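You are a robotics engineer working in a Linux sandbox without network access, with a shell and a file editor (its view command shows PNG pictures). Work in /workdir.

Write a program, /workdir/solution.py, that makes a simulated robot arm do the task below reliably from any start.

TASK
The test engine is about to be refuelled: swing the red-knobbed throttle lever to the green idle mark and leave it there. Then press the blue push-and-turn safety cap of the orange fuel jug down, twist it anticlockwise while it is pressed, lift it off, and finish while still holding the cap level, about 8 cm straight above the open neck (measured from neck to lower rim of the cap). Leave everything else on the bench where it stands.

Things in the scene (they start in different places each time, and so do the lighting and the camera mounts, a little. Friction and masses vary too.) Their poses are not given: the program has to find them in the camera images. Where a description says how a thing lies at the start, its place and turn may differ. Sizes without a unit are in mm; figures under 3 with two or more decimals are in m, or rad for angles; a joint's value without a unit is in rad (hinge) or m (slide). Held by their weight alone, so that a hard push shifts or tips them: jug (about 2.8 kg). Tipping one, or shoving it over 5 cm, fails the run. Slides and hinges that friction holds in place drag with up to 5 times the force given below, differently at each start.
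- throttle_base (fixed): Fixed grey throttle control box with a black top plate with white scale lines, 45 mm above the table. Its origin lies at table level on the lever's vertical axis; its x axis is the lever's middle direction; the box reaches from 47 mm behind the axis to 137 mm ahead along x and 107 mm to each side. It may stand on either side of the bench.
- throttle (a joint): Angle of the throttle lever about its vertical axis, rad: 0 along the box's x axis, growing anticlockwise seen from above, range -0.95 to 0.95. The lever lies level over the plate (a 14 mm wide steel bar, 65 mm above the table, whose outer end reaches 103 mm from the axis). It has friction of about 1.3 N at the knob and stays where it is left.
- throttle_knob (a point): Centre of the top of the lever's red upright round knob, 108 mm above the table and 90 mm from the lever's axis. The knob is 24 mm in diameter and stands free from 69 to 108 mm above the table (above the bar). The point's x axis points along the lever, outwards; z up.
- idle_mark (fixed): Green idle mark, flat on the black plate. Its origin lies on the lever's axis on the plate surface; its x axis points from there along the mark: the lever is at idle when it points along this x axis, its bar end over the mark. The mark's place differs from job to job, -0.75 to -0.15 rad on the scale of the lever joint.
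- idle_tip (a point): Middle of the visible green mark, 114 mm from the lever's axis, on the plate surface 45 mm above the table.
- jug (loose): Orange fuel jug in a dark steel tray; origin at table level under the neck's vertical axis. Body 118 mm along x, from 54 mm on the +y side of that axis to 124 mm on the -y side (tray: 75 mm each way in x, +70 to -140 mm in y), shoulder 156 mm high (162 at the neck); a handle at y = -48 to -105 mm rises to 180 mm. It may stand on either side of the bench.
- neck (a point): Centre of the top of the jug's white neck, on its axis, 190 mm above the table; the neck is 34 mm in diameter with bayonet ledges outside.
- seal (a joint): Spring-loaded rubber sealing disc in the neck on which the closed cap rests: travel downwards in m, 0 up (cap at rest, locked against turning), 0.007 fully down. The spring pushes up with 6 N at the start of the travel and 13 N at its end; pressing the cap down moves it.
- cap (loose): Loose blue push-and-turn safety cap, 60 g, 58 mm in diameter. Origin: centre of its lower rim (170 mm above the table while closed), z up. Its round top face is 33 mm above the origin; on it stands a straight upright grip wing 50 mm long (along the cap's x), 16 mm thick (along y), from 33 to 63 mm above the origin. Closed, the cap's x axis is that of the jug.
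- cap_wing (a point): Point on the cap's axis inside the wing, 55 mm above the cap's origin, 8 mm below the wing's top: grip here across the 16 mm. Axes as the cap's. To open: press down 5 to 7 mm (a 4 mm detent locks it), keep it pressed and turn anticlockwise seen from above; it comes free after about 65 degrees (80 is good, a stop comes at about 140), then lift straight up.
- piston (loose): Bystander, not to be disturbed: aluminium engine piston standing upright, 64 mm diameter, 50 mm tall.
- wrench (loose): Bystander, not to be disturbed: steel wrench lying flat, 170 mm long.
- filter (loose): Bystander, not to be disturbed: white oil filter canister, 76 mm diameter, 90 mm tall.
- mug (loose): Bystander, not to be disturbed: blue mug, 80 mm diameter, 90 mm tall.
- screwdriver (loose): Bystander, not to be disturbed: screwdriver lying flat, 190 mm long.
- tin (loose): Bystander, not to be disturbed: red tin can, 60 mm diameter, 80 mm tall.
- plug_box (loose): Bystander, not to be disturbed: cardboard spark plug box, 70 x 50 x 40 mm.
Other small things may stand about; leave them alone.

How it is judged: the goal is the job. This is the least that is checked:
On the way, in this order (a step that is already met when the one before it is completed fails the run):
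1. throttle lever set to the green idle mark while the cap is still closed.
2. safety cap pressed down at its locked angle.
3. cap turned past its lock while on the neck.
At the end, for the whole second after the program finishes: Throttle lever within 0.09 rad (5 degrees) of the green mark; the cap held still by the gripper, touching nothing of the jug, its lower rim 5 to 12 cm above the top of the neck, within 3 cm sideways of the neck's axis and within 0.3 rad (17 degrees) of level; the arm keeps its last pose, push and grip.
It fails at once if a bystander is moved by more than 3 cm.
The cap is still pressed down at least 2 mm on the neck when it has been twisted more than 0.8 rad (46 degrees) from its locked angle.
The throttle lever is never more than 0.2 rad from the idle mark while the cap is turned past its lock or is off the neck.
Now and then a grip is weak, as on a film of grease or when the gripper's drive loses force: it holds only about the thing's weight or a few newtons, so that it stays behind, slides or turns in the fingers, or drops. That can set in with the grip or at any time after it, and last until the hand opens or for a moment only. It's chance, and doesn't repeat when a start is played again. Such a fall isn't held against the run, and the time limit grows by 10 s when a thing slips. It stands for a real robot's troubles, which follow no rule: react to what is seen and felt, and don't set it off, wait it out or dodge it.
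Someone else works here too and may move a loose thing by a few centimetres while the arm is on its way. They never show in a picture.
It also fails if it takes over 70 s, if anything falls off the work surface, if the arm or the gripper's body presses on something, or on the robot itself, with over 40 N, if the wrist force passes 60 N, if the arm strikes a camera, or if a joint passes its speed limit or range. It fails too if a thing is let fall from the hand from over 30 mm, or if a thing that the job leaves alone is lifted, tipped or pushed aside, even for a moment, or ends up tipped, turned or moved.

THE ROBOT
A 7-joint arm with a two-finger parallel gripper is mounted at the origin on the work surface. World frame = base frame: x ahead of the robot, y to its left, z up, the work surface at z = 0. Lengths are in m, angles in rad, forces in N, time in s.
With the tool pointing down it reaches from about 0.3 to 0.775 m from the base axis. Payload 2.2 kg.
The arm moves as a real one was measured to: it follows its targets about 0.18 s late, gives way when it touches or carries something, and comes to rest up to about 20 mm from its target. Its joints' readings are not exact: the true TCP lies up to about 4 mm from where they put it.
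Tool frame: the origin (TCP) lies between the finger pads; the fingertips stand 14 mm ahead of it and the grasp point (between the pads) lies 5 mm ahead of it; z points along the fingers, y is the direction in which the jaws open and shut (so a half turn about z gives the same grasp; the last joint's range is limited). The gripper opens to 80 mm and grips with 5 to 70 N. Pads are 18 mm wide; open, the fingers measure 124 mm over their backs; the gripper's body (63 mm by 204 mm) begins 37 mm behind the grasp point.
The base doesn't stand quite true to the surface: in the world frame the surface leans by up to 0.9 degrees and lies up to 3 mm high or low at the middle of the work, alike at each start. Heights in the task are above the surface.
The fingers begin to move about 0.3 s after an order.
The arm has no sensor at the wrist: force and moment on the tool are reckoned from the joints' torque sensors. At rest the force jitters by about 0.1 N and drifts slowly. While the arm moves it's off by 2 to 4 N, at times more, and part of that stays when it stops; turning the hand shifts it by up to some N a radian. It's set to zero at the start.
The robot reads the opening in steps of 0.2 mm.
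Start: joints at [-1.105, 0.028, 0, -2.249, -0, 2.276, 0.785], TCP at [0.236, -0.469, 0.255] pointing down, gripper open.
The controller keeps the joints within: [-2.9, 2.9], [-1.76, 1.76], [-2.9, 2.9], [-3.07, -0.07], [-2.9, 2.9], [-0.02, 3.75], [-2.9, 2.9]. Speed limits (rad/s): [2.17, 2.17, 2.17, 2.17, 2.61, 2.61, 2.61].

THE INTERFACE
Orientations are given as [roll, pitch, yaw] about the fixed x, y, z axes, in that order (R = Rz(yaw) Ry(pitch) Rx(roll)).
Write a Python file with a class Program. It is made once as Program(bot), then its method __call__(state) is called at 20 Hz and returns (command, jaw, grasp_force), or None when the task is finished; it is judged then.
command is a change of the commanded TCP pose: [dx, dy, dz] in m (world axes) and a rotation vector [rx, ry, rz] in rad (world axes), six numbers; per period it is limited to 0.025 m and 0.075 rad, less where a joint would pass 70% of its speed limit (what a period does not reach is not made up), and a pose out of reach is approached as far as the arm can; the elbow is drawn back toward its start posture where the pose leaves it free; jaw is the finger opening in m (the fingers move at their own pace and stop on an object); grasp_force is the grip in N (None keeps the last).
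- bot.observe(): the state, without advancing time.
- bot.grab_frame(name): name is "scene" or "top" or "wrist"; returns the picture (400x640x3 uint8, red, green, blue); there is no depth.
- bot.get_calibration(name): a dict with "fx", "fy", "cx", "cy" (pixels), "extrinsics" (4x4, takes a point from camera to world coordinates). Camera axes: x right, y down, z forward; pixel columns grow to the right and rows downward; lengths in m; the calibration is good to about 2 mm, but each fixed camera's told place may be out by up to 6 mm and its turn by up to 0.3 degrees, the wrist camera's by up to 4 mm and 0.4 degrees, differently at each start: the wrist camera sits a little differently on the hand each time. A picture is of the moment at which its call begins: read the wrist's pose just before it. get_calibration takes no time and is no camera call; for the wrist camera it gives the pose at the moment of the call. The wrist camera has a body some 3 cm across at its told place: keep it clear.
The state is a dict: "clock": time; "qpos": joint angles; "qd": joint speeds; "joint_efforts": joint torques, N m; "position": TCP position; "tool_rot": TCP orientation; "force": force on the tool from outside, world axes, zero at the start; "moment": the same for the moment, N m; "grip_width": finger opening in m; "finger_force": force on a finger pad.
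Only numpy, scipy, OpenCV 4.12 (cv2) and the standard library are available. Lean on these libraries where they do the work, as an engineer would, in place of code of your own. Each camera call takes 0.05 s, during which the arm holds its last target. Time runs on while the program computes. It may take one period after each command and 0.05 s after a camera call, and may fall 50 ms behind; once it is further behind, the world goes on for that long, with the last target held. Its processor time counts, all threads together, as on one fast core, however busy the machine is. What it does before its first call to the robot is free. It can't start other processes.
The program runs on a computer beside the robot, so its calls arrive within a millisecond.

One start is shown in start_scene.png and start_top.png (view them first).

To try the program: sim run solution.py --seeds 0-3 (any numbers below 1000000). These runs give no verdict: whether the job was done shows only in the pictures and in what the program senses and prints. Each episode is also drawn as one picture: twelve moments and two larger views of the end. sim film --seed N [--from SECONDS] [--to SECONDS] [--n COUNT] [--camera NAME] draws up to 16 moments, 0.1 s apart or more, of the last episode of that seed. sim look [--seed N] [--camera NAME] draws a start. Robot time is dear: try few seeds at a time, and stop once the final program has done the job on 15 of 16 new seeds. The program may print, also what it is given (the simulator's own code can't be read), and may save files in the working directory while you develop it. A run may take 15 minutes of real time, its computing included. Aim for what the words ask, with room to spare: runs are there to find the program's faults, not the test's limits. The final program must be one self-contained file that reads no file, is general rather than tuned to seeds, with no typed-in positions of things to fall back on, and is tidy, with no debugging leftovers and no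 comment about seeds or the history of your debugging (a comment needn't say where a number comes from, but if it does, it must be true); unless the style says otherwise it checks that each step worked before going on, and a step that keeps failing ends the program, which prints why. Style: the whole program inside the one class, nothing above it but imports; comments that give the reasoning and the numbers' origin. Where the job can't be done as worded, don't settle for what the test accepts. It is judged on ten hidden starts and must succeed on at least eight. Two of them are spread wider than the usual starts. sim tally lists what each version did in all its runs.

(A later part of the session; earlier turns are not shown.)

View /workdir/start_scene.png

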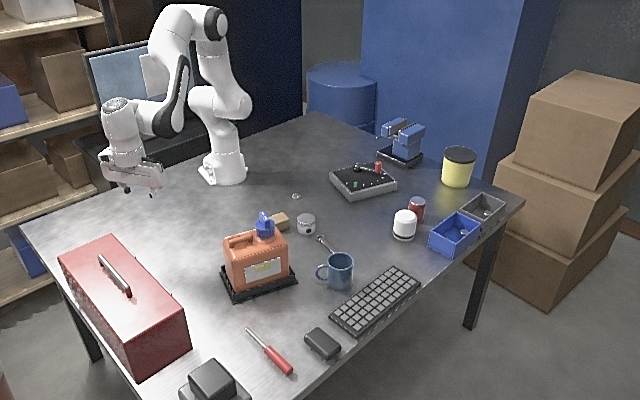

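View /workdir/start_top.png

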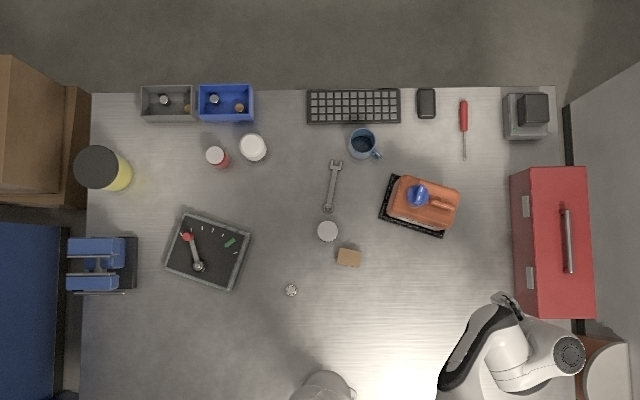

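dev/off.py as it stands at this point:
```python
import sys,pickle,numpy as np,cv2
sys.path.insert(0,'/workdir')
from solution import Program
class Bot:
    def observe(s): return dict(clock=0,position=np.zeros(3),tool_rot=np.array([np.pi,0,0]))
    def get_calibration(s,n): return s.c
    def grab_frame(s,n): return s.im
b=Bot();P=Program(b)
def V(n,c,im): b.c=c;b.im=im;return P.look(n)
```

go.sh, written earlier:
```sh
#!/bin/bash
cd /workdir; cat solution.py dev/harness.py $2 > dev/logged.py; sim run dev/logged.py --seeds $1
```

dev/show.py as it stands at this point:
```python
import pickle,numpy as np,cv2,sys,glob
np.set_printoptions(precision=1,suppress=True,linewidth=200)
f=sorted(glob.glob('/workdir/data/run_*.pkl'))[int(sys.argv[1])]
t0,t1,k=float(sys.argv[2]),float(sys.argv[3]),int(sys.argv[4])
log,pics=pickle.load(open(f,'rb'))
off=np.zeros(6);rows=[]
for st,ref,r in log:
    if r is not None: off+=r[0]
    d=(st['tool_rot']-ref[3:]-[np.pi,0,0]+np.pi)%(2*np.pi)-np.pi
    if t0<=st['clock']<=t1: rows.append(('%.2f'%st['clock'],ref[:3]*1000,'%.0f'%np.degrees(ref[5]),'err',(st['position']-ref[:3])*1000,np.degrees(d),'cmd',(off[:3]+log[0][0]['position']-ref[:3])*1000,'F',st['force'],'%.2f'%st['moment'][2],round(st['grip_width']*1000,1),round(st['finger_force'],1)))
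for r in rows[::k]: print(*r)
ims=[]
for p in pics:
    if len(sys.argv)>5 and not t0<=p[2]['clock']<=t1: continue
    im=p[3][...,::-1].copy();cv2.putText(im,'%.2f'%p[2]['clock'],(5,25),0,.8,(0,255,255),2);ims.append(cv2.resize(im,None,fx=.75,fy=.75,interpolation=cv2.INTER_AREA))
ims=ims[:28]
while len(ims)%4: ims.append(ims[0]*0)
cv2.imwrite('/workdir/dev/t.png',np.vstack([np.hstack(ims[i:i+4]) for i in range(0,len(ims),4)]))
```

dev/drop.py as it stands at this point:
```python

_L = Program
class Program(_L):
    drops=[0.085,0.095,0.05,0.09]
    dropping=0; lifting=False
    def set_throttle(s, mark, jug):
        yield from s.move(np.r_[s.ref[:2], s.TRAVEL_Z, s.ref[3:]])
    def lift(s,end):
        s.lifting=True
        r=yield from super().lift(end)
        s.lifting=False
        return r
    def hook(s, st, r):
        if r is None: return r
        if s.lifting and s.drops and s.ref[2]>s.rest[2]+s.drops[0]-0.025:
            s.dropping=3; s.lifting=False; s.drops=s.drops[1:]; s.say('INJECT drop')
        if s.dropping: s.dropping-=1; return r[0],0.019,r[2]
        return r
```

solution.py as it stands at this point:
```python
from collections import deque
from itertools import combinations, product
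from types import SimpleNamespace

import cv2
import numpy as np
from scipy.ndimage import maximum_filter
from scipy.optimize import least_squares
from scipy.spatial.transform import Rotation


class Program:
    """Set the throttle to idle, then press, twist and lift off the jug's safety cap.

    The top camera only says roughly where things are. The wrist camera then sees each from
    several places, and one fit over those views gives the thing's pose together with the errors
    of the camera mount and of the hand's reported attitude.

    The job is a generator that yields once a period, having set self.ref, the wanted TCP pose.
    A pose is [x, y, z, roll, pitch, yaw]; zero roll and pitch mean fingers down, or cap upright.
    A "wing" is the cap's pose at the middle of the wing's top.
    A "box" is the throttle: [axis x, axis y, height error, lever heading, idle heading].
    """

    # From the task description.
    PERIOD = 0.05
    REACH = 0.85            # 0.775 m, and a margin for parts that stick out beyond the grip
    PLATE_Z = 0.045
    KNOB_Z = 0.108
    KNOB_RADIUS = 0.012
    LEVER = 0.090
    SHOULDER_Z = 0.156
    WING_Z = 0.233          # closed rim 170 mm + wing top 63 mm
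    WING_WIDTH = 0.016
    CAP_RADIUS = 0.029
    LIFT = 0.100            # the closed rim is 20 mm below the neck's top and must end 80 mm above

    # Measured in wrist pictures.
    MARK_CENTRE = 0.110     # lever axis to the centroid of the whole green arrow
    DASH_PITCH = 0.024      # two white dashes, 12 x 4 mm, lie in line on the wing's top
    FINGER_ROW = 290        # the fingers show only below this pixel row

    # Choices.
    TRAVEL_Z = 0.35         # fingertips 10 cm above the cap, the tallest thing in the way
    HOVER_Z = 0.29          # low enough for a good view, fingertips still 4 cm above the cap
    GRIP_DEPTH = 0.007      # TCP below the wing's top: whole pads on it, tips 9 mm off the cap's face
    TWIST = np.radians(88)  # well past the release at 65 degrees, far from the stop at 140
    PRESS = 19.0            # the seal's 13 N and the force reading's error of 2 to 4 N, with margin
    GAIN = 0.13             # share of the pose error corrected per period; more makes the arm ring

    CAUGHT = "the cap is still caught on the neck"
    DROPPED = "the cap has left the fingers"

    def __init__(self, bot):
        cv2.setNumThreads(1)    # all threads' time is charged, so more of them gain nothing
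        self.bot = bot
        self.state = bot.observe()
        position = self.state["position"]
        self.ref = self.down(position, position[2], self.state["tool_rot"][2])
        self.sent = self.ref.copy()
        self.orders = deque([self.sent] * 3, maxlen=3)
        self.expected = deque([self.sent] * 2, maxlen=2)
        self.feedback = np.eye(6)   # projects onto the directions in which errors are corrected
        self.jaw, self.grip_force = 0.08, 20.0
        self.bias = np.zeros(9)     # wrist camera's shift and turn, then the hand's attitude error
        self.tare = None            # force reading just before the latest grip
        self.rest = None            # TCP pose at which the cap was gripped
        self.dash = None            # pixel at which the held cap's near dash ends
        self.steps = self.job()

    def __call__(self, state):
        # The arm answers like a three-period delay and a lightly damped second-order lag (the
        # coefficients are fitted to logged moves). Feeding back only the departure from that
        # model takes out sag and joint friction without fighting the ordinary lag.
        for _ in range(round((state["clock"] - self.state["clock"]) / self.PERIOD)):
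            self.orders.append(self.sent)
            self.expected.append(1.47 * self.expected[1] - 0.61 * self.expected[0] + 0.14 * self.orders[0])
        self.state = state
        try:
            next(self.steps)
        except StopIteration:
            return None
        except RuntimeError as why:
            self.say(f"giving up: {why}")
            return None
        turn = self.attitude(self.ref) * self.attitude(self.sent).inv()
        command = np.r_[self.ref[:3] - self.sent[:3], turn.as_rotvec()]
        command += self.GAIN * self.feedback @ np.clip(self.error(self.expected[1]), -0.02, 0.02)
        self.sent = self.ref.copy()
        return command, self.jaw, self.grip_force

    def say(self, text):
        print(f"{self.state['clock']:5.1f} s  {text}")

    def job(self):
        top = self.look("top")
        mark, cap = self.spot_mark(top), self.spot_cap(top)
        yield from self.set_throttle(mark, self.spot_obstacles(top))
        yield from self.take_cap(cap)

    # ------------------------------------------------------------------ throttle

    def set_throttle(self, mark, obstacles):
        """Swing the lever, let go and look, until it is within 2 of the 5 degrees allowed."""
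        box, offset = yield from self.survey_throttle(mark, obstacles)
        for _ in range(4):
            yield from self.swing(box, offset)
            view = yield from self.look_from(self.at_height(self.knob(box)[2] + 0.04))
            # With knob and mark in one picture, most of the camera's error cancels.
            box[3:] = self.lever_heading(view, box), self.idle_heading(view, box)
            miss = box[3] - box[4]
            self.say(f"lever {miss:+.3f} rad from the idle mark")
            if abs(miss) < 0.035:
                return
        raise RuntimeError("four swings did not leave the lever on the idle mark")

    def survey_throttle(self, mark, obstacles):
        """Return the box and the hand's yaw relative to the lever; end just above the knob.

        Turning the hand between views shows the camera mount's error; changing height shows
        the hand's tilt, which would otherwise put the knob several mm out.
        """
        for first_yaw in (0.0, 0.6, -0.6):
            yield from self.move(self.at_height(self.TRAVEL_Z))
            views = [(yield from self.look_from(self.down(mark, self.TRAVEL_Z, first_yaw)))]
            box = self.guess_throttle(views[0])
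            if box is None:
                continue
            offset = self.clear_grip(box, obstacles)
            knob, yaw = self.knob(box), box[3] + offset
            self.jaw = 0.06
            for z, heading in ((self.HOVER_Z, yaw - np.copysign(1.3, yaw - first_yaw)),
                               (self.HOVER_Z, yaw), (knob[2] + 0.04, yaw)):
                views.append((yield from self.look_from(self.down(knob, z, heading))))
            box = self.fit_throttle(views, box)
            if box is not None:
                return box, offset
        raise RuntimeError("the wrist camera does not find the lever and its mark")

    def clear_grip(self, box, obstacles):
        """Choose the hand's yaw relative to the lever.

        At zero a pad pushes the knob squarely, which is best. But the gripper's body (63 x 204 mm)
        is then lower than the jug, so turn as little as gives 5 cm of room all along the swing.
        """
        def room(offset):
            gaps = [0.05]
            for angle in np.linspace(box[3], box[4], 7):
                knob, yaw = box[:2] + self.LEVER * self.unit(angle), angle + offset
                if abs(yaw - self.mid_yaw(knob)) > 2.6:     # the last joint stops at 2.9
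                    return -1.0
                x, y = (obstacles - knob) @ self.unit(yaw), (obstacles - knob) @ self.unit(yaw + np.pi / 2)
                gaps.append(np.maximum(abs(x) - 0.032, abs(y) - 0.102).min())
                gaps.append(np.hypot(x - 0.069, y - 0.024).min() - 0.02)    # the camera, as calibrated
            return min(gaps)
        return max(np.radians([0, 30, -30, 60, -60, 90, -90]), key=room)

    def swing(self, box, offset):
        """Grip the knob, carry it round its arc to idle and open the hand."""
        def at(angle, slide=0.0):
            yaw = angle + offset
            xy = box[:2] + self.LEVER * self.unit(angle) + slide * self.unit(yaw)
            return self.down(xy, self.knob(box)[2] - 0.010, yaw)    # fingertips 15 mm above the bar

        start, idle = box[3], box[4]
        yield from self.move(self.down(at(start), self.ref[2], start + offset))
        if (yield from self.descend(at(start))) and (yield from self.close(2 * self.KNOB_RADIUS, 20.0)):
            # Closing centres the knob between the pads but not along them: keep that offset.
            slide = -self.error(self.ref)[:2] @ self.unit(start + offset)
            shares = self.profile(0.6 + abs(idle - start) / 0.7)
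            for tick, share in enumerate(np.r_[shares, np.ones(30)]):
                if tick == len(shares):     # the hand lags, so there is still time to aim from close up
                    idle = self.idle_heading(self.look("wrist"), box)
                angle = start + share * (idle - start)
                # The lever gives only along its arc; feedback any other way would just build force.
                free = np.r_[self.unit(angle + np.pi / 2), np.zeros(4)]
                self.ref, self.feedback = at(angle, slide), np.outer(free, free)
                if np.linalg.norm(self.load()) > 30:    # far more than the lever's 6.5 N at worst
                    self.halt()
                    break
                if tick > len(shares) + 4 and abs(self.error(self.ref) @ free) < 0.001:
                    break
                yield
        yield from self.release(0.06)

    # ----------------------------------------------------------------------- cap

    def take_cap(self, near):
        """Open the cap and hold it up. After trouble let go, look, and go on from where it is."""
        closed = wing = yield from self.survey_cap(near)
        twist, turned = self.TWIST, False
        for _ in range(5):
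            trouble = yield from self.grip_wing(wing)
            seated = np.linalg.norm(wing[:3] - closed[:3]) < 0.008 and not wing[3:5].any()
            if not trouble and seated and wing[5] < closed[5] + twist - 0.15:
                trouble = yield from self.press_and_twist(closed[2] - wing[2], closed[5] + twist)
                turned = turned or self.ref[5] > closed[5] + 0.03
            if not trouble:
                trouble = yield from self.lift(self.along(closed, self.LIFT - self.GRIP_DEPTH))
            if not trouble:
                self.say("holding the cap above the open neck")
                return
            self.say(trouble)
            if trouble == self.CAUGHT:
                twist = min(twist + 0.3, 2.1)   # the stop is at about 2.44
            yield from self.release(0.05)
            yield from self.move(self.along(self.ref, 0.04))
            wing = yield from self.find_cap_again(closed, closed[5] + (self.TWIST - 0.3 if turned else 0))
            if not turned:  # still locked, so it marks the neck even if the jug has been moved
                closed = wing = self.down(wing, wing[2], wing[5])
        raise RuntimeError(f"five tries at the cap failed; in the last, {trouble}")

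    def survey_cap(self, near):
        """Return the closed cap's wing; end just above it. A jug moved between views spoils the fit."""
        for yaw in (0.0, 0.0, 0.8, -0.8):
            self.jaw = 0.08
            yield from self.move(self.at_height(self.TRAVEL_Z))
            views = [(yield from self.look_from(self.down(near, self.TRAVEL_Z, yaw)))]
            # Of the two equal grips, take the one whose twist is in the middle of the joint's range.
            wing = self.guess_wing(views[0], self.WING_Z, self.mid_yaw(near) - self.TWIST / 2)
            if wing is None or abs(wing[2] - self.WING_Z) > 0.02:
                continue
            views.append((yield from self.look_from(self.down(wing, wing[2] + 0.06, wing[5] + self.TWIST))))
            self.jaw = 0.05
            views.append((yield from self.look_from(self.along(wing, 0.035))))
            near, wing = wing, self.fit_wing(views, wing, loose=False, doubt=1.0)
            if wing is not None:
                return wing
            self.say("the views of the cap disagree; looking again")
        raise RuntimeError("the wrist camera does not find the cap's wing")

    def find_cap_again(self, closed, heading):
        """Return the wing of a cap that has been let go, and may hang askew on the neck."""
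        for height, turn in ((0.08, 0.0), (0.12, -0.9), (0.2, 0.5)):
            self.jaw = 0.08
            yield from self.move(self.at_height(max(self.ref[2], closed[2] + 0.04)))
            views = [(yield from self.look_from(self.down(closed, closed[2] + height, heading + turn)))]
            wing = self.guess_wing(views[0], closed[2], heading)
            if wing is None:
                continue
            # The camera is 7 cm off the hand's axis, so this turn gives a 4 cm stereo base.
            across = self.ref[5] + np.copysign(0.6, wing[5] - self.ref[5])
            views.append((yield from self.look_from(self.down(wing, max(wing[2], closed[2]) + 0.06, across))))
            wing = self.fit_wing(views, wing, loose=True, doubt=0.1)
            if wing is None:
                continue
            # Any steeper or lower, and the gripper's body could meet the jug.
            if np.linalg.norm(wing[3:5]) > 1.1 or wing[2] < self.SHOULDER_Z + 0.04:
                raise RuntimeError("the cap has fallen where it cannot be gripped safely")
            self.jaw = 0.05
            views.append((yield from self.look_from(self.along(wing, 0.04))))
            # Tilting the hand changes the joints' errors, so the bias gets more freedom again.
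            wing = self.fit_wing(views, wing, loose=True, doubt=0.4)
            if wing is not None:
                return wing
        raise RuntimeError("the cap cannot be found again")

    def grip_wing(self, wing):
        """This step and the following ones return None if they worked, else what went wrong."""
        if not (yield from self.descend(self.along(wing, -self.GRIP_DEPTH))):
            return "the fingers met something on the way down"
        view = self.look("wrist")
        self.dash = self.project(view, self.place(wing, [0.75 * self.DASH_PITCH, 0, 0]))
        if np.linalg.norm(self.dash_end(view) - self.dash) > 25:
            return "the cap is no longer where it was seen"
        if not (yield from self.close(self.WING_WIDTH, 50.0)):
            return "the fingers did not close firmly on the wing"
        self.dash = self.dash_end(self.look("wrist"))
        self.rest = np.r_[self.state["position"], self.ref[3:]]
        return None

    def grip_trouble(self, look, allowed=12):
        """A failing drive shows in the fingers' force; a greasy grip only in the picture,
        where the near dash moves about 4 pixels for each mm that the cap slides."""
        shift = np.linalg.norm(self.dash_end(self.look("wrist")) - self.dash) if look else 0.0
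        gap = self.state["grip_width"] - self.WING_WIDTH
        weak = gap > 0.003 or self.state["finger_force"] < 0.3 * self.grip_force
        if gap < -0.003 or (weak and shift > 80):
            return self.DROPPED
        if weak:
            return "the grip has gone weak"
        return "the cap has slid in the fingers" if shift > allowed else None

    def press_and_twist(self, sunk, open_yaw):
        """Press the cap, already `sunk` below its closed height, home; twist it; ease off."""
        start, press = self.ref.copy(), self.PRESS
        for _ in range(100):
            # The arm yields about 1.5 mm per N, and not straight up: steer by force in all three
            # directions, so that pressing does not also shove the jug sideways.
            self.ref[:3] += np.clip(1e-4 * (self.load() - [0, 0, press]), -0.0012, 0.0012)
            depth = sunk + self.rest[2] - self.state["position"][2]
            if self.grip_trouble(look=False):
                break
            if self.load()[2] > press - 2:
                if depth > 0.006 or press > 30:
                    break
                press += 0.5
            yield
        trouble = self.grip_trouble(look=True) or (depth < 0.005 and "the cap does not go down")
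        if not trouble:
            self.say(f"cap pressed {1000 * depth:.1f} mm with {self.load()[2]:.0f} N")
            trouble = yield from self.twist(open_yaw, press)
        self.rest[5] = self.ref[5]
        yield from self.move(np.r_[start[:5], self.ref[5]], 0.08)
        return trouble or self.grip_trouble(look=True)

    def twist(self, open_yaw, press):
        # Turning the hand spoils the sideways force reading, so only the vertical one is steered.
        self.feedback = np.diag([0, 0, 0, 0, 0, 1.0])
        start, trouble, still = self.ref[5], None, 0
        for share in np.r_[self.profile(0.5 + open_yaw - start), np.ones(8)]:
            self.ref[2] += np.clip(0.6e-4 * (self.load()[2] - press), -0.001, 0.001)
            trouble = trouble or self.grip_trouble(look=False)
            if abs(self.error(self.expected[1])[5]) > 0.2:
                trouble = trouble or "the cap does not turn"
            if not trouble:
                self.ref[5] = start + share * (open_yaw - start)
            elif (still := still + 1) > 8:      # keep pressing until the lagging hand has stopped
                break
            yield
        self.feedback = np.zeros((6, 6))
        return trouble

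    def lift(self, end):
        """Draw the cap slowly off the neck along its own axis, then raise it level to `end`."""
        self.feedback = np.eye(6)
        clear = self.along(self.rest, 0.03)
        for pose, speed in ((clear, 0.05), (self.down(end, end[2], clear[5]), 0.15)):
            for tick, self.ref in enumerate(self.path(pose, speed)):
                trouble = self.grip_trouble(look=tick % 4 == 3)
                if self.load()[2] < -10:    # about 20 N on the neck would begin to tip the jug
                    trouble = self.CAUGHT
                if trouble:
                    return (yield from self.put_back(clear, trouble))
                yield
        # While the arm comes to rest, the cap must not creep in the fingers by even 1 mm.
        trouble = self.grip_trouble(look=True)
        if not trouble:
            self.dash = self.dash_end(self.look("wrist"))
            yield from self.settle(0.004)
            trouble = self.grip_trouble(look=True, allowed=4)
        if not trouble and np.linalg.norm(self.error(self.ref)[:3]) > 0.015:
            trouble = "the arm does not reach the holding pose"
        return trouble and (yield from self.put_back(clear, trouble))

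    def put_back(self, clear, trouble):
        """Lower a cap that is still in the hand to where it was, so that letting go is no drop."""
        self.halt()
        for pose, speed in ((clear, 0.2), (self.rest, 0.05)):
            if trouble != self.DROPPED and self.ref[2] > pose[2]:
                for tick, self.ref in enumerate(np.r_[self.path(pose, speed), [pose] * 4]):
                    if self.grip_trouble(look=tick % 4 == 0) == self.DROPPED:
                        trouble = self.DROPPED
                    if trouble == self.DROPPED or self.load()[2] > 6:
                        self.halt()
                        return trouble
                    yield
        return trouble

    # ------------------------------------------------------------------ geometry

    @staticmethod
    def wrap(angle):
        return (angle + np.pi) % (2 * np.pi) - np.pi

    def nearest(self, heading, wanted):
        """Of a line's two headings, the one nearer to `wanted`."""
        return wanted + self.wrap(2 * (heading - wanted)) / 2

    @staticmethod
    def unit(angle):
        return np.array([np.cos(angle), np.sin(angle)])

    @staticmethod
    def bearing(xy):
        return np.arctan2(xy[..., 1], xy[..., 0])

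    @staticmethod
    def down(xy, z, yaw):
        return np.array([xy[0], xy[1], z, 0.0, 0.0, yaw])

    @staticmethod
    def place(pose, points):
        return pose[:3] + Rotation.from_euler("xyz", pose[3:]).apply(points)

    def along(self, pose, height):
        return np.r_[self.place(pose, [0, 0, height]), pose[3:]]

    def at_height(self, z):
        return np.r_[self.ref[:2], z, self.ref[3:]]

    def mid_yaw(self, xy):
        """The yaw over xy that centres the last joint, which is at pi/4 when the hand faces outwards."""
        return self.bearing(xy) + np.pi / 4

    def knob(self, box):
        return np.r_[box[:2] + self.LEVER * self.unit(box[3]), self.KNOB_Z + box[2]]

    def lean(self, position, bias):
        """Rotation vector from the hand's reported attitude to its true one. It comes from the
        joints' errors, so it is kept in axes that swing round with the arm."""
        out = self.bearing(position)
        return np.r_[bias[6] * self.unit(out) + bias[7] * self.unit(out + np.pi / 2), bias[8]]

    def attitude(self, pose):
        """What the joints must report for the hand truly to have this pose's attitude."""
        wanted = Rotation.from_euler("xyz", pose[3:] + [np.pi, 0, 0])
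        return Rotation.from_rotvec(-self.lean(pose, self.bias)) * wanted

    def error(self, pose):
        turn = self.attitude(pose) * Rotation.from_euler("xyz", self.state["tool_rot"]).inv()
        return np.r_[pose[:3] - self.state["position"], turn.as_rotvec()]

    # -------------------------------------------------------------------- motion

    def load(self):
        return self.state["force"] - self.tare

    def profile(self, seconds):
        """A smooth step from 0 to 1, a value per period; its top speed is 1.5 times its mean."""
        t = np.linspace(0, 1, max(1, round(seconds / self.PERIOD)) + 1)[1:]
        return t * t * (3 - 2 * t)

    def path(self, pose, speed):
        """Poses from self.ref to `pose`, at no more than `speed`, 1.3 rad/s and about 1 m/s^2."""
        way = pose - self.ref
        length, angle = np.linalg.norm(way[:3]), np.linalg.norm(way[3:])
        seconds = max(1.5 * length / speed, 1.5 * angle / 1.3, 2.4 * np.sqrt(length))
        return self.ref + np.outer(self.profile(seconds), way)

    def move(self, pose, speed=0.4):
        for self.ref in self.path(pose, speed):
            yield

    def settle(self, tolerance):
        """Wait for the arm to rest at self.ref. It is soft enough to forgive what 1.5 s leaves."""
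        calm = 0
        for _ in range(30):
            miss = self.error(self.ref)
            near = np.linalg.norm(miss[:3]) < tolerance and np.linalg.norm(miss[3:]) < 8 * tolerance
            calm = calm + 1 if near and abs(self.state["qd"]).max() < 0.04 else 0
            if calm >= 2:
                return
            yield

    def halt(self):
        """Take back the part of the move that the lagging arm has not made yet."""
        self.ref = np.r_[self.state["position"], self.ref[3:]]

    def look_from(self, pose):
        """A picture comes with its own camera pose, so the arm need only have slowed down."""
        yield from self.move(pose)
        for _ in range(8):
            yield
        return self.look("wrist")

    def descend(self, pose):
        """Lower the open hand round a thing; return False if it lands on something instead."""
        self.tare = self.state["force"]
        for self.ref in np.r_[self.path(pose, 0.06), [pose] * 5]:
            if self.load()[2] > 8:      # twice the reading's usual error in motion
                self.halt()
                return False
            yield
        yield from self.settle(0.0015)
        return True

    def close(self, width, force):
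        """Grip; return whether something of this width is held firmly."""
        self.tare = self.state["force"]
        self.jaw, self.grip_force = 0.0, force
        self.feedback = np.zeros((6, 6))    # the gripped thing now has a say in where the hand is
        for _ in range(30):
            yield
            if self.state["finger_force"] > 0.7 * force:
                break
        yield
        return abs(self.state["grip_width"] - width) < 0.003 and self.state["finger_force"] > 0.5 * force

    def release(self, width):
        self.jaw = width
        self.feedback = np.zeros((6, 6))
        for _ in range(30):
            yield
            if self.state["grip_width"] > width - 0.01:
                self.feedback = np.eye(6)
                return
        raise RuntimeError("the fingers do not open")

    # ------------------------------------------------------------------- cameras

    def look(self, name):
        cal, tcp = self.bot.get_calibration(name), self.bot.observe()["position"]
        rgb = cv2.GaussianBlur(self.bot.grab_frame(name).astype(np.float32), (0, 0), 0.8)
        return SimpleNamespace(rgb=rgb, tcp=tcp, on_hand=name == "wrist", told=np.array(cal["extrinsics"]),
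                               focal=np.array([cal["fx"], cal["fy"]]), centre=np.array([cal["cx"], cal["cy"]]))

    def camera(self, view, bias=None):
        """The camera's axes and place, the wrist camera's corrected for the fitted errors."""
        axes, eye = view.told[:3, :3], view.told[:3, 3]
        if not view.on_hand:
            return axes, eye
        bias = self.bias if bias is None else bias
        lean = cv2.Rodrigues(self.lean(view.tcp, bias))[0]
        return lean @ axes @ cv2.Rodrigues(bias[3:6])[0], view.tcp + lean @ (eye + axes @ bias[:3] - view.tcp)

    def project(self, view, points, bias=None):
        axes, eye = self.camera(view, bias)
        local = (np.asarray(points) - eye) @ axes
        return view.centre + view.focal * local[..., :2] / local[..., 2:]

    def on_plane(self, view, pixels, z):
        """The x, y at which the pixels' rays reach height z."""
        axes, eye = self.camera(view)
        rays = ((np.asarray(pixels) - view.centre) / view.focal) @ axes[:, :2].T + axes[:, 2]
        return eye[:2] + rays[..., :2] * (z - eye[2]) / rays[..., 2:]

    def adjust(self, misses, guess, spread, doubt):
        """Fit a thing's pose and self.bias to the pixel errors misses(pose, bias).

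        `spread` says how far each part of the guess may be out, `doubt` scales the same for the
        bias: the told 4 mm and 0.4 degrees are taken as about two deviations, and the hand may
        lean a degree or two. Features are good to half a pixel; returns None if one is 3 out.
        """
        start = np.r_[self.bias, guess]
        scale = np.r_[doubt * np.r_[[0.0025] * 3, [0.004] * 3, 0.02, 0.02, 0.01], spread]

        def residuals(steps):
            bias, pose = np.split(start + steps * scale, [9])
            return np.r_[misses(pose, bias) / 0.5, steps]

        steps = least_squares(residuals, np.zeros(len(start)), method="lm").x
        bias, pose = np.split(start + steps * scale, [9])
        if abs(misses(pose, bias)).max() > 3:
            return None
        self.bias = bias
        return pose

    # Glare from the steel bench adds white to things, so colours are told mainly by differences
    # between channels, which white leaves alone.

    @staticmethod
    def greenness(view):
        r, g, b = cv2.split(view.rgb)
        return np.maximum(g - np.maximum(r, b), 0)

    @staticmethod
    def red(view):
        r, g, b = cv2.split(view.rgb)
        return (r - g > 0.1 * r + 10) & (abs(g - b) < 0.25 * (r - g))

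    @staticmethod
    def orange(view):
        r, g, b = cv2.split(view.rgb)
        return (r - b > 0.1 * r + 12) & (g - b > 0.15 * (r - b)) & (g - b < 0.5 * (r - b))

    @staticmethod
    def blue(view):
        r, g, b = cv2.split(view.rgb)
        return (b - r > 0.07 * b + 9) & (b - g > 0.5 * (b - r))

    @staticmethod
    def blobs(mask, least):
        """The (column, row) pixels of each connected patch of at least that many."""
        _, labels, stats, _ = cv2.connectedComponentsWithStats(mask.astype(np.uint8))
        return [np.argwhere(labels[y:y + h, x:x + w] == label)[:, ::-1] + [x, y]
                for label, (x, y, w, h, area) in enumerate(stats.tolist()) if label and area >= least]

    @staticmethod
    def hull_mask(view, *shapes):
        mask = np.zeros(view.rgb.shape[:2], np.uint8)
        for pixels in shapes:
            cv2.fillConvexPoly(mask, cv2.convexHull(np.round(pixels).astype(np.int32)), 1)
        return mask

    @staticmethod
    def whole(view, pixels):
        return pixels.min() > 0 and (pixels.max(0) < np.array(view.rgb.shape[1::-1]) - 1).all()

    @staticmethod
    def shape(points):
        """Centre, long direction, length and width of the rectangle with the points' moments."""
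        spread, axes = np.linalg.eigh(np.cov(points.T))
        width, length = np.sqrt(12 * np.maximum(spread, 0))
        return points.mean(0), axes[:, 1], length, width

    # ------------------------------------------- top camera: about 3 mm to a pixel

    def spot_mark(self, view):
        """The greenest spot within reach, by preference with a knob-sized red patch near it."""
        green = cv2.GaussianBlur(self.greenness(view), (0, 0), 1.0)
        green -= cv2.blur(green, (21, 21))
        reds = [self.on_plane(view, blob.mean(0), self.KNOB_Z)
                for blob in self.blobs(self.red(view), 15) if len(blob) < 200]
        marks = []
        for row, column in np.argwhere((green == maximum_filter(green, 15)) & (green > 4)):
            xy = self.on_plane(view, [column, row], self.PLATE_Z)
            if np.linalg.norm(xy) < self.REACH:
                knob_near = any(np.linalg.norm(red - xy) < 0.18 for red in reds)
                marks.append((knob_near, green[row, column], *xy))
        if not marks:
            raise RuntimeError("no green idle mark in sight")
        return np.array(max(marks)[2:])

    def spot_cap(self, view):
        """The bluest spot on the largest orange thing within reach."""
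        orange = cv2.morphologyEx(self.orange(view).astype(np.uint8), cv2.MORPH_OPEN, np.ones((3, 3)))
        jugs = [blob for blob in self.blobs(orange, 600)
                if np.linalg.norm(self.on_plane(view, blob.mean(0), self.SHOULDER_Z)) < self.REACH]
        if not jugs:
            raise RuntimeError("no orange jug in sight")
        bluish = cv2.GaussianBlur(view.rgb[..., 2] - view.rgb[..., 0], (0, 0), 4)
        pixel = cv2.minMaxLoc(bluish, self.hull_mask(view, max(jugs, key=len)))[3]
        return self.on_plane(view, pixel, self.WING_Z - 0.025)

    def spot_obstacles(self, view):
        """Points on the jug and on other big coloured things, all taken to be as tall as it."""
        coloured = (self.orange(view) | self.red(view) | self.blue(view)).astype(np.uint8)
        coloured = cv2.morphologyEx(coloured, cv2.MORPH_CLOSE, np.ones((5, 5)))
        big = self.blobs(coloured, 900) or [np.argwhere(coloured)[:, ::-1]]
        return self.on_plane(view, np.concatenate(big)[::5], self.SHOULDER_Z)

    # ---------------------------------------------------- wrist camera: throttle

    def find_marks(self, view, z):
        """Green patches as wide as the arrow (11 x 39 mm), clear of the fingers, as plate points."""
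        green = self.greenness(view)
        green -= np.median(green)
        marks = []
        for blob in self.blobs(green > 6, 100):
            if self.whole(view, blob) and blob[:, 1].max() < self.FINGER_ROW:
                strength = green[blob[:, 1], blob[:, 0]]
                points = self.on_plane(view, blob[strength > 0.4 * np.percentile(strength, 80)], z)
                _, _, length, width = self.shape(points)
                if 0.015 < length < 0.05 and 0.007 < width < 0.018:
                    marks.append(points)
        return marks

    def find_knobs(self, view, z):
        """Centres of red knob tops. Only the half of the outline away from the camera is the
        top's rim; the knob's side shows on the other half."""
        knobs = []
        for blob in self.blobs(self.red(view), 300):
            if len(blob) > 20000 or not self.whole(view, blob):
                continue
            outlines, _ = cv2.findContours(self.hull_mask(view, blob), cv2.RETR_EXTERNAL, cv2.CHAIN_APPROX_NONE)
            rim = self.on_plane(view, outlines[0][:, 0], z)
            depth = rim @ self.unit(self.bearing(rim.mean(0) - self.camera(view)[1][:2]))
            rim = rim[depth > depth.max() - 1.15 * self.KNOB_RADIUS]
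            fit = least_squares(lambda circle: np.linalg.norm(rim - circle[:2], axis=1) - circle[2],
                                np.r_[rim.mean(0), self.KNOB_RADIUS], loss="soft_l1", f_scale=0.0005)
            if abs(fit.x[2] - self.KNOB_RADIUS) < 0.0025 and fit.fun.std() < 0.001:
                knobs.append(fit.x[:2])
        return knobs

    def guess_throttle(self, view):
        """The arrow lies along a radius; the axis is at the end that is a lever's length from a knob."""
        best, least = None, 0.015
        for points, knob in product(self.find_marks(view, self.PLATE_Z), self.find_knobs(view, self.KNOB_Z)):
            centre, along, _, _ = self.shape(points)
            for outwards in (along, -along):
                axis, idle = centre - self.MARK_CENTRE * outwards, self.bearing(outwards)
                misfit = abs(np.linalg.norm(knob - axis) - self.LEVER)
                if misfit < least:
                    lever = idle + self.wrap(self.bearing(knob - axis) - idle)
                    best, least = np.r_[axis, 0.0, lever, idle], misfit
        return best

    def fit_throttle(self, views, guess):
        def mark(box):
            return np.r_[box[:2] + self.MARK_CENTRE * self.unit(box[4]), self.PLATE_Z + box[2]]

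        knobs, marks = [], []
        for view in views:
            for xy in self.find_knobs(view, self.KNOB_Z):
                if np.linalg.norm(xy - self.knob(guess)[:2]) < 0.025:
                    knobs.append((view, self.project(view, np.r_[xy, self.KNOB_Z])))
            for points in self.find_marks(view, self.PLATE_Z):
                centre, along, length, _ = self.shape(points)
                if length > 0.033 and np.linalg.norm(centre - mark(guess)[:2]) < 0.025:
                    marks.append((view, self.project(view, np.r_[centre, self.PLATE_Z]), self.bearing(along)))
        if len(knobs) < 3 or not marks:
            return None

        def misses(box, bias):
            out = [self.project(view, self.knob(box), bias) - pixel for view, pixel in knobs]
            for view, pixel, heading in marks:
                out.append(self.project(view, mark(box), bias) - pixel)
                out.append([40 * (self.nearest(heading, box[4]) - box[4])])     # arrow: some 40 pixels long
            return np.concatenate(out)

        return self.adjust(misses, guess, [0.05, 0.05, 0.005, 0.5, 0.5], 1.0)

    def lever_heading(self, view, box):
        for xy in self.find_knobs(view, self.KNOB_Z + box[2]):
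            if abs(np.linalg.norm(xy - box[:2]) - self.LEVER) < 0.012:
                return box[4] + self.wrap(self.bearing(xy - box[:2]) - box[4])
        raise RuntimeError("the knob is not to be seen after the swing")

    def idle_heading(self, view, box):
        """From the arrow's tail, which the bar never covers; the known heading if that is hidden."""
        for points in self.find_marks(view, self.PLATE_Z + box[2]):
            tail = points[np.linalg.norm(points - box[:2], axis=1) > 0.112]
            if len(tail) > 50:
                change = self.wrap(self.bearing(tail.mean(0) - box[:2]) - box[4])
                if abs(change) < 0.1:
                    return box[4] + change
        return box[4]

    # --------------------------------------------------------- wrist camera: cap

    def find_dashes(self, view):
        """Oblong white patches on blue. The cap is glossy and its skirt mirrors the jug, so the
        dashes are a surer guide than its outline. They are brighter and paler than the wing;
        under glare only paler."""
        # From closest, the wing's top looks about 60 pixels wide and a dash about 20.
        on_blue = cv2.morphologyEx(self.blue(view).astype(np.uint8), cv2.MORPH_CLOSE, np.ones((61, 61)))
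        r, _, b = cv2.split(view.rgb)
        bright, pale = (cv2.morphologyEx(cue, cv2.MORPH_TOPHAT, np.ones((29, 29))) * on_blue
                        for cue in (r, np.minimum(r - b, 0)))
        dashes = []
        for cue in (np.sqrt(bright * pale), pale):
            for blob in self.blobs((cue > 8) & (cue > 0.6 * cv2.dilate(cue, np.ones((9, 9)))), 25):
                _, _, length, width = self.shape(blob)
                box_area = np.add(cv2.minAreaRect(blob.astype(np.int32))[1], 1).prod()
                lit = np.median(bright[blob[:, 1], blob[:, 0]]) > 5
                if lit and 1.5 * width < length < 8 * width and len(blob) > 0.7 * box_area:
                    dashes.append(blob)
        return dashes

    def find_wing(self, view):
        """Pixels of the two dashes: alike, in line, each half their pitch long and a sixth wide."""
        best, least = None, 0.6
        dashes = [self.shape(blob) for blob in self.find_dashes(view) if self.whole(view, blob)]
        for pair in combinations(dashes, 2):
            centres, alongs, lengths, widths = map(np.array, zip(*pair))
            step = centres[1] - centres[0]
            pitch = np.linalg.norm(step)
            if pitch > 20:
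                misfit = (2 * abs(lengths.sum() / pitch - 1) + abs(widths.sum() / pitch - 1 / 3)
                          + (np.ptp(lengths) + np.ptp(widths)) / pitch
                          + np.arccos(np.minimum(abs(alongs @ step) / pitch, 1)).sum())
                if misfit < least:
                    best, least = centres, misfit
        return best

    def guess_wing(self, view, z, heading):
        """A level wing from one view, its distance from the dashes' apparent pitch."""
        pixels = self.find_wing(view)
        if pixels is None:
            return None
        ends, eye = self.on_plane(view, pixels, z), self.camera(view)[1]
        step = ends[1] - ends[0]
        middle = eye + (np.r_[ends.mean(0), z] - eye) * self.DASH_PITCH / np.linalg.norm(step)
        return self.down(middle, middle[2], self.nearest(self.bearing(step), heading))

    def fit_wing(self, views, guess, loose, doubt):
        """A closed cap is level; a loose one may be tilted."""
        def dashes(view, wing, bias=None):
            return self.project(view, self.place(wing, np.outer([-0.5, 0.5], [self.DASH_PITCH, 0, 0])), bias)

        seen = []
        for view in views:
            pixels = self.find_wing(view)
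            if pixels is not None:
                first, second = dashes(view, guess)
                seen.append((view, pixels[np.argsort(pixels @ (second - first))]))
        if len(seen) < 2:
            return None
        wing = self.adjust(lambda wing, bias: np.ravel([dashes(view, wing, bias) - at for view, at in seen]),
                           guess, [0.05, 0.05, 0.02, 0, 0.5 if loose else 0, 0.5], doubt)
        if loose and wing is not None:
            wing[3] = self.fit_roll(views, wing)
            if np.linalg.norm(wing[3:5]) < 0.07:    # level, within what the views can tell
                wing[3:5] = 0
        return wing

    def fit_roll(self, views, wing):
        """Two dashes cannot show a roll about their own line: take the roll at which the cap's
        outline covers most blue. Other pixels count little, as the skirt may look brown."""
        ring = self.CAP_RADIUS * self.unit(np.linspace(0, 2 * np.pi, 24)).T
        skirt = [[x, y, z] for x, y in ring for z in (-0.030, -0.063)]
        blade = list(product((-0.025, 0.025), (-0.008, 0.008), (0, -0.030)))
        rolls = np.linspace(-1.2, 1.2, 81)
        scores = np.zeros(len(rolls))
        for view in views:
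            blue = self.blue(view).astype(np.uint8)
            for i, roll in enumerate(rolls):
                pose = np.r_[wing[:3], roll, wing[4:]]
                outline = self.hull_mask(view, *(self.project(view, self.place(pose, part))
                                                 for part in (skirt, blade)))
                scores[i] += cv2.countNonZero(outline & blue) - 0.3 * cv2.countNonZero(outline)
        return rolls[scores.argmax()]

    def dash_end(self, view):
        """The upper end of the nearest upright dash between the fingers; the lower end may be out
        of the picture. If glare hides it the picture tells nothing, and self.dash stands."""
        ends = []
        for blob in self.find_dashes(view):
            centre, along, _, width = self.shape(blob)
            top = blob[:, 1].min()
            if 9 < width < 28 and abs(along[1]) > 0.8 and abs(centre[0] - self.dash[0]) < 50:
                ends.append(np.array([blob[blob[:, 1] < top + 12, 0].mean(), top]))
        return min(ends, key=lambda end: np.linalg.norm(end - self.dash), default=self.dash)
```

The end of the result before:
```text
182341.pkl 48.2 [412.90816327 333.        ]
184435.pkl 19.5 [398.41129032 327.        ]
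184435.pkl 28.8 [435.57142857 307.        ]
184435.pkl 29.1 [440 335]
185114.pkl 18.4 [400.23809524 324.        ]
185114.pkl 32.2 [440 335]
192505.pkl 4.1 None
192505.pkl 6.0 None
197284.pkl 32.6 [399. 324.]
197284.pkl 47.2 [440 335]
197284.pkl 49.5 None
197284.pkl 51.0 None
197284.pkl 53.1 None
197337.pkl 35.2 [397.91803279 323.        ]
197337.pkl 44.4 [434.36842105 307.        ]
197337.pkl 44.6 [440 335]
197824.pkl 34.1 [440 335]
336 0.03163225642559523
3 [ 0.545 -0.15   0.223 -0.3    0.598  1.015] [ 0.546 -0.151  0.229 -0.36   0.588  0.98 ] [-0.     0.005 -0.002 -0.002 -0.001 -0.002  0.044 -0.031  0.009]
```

```bash
cd /workdir; python3 - <<'E'
s=open('solution.py').read()
def rep(a,b,n=1):
    global s
    assert a in s,a
    s=s.replace(a,b)
def between(a,b,new):
    global s
    i=s.index(a);j=s.index(b,i);s=s[:i]+new+s[j:]
rep("self.fit_wing(views, wing, loose=False, doubt=1.0)","self.fit_wing(views, wing, shift=0.05, pitch=0, doubt=1.0)")
between("            wing = self.fit_wing(views, wing, loose=True, doubt=0.1)","            # Any steeper",'''            wing = self.fit_wing(views, wing, shift=0.05, pitch=0.5, doubt=0.1)
            if wing is None:
                continue
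            wing[3] = self.fit_roll(views, wing)
            if np.linalg.norm(wing[3:5]) < 0.07:    # level, within what the views can tell
                wing[3:5] = 0
''')
between("            views.append((yield from self.look_from(self.along(wing, 0.04))))","        raise RuntimeError(\"the cap cannot",'''            # Tilting the hand changes the joints' errors, so look once more from the gripping attitude.
            view = yield from self.look_from(self.along(wing, 0.04))
            refined = self.fit_wing([view], wing, shift=0.003, pitch=0, doubt=0)
            return wing if refined is None else refined
''')
rep('''    def fit_wing(self, views, guess, loose, doubt):
        """A closed cap is level; a loose one may be tilted."""''','''    def fit_wing(self, views, guess, shift, pitch, doubt):
        """Fit the wing to its dashes; the guess may be out by `shift` in place, `pitch` in pitch."""''')
between("        if len(seen) < 2:","    def fit_roll",'''        if len(seen) < min(2, len(views)):
            return None
        return self.adjust(lambda wing, bias: np.ravel([dashes(view, wing, bias) - at for view, at in seen]),
                           guess, [shift, shift, shift, 0, pitch, 0.5], doubt)

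''')
open('solution.py','w').write(s)
E
python3 - <<'E'
import sys;sys.path.insert(0,'/workdir/dev')
from off import *
np.set_printoptions(precision=4,suppress=True,linewidth=200)
for f,a,c in (('197284',33.5,37.7),('197824',44,47.7),('197337',36,39.8),('197824',35,38.6),('185114',19,23.6)):
    log,pics=pickle.load(open(f'/workdir/data/run_17992{f}.pkl','rb'))
    ps=[p for p in pics if a<p[2]['clock']<c];vs=[]
    for p in ps: b.observe=lambda:p[2];vs.append(V(p[0],p[1],p[3]))
    P.bias=ps[0][4];w=P.fit_wing(vs[:2],P.guess_wing(vs[0],.231,1),.05,.5,.1);w[3]=P.fit_roll(vs[:2],w);print(len(vs),w,P.fit_wing(vs[2:],w,.003,0,0))
E
cat > dev/grease.py <<'E'

_L = Program
class Program(_L):
    # one forced drop, then a reported loss of finger force high in the next lift (exercises put_back)
    drops=[0.085]; fake=1
    dropping=0; lifting=False
    def lift(s,end):
        s.lifting=True
        r=yield from super().lift(end)
        s.lifting=False
        return r
    def __call__(s,st):
        if s.fake==1 and s.lifting and st['position'][2]>0.30: s.fake=2; s.say('INJECT weak reading')
        if s.fake==2:
            if s.jaw>0: s.fake=0
            else: st=dict(st,finger_force=2.0)
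        return super().__call__(st)
    def hook(s, st, r):
        if r is None: return r
        if s.lifting and not s.fake and s.drops and s.ref[2]>0.226+s.drops[0]-0.025:
            s.dropping=3; s.lifting=False; s.drops=s.drops[1:]; s.say('INJECT drop')
        if s.dropping: s.dropping-=1; return r[0],0.019,r[2]
        return r
E
dev/go.sh 21,37 dev/grease.py | cut -c1-220
```

```text
3 [ 0.545  -0.1496  0.2228 -0.3     0.5984  1.0148] [ 0.5473 -0.1513  0.2249 -0.3     0.5984  1.0001]
3 [ 0.427   0.2956  0.2207 -0.57   -0.1003  1.1161] [ 0.4272  0.2964  0.2198 -0.57   -0.1003  1.0962]
3 [0.4197 0.3557 0.2307 0.24   0.1273 1.5824] [0.4201 0.3545 0.2307 0.24   0.1273 1.5874]
3 [0.4606 0.2858 0.23   0.     0.003  1.1665] [0.4601 0.2859 0.2303 0.     0.003  1.1677]
3 [ 0.58   -0.1767  0.216   0.6     0.3993  1.4819] [ 0.5803 -0.1748  0.2232  0.6     0.3993  1.4495]
seed 21: ran (57.25 s)
  peaks (forces smoothed over 0.04 s; joint_speed as a share of its limit): {'wrist_N': 18.49, 'joint_speed': 0.5}
  printed:
      4.6 s    offset 0
      9.7 s    fit [-0.5, 2.7, 0.3] [0.0, -0.1, -0.1, 2.0, 0.6, 0.6] [0.461, 0.411, -0.002, 0.188, -0.461] worst 0.8 n 20
     14.2 s    idle change 0.0119
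     16.3 s    idle change 0.0134
     16.3 s  lever -0.002 rad from the idle mark
     24.6 s    fit [-0.1, 1.8, -0.0] [0.1, -0.1, -0.1, 1.9, -0.1, 0.7] [0.568, -0.359, 0.235, 0.0, 0.0, -0.313] worst 0.1 n 12
     30.9 s  cap pressed 7.7 mm with 17 N
     36.0 s  INJECT weak reading
     38.5 s  the grip has gone weak
     41.8 s    fit [-0.1, 1.8, -0.0] [0.1, -0.1, -0.1, 1.9, -0.1, 0.7] [0.568, -0.361, 0.235, 0.0, 0.005, 1.221] worst 0.1 n 8
     42.6 s    fit [-0.1, 1.8, -0.0] [0.1, -0.1, -0.1, 1.9, -0.1, 0.7] [0.568, -0.361, 0.235, 0.0, 0.0, 1.22] worst 0.0 n 4
     46.4 s  INJECT drop
     47.0 s  the cap has left the fingers
     50.4 s    fit [-0.0, 1.8, -0.0] [0.1, -0.1, -0.1, 1.9, -0.1, 0.7] [0.567, -0.358, 0.235, 0.0, 0.003, 1.176] worst 0.1 n 8
     51.2 s    fit [-0.0, 1.8, -0.0] [0.1, -0.1, -0.1, 1.9, -0.1, 0.7] [0.567, -0.358, 0.235, 0.0, 0.0, 1.183] worst 0.0 n 4
     55.8 s  holding the cap above the open neck
    shifts [2, 2, 1, 0, 0, 1, 0, 1, 1, 1, 1, 1, 1, 1, 1, 1, 1, 1, 1, 1, 1, 3, 2, 0, 0, 0, 0, 0, 0, 0, 41, 3, 2, 0, 0, 0, 0, 0, 0, 0, 0, 0, 0]
    /workdir/data/run_17992200094.pkl
seed 37: ran (52.25 s)
  peaks (forces smoothed over 0.04 s; joint_speed as a share of its limit): {'wrist_N': 21.36, 'joint_speed': 0.52}
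  printed:
      2.5 s    offset -30
      7.6 s    fit [1.3, -0.7, -1.2] [-0.1, -0.1, -0.2, 1.5, 0.8, 1.2] [0.476, -0.322, -0.004, 0.41, -0.938] worst 0.8 n 14
     13.0 s    idle change 0.0274
     16.1 s    idle change 0.0327
     16.1 s  lever +0.008 rad from the idle mark
     24.9 s    fit [1.2, -0.7, -1.2] [-0.1, -0.1, -0.2, 1.9, 0.1, 1.2] [0.384, 0.313, 0.229, 0.0, 0.0, 0.132] worst 0.2 n 12
     28.9 s  cap pressed 7.5 mm with 17 N
     33.9 s  INJECT weak reading
     36.3 s  the grip has gone weak
     39.6 s    fit [1.2, -0.7, -1.2] [-0.1, -0.1, -0.2, 1.9, 0.1, 1.2] [0.385, 0.312, 0.229, 0.0, -0.003, 1.67] worst 0.1 n 8
     40.5 s    fit [1.2, -0.7, -1.2] [-0.1, -0.1, -0.2, 1.9, 0.1, 1.2] [0.385, 0.312, 0.229, 0.0, 0.0, 1.671] worst 0.0 n 4
     44.3 s  INJECT drop
     44.9 s  the cap has left the fingers
     50.8 s  giving up: the cap cannot be found again
    shifts [1, 3, 0, 0, 0, 0, 0, 0, 0, 0, 0, 0, 0, 0, 0, 0, 0, 0, 0, 0, 0, 2, 3, 0, 0, 0, 0, 0, 0, 0, 39]
    /workdir/data/run_17992199914.pkl
seed 21 drawn, picture: /workdir/pics/film_19_21.png
seed 37 drawn, picture: /workdir/pics/film_19_37.png
2 run
```

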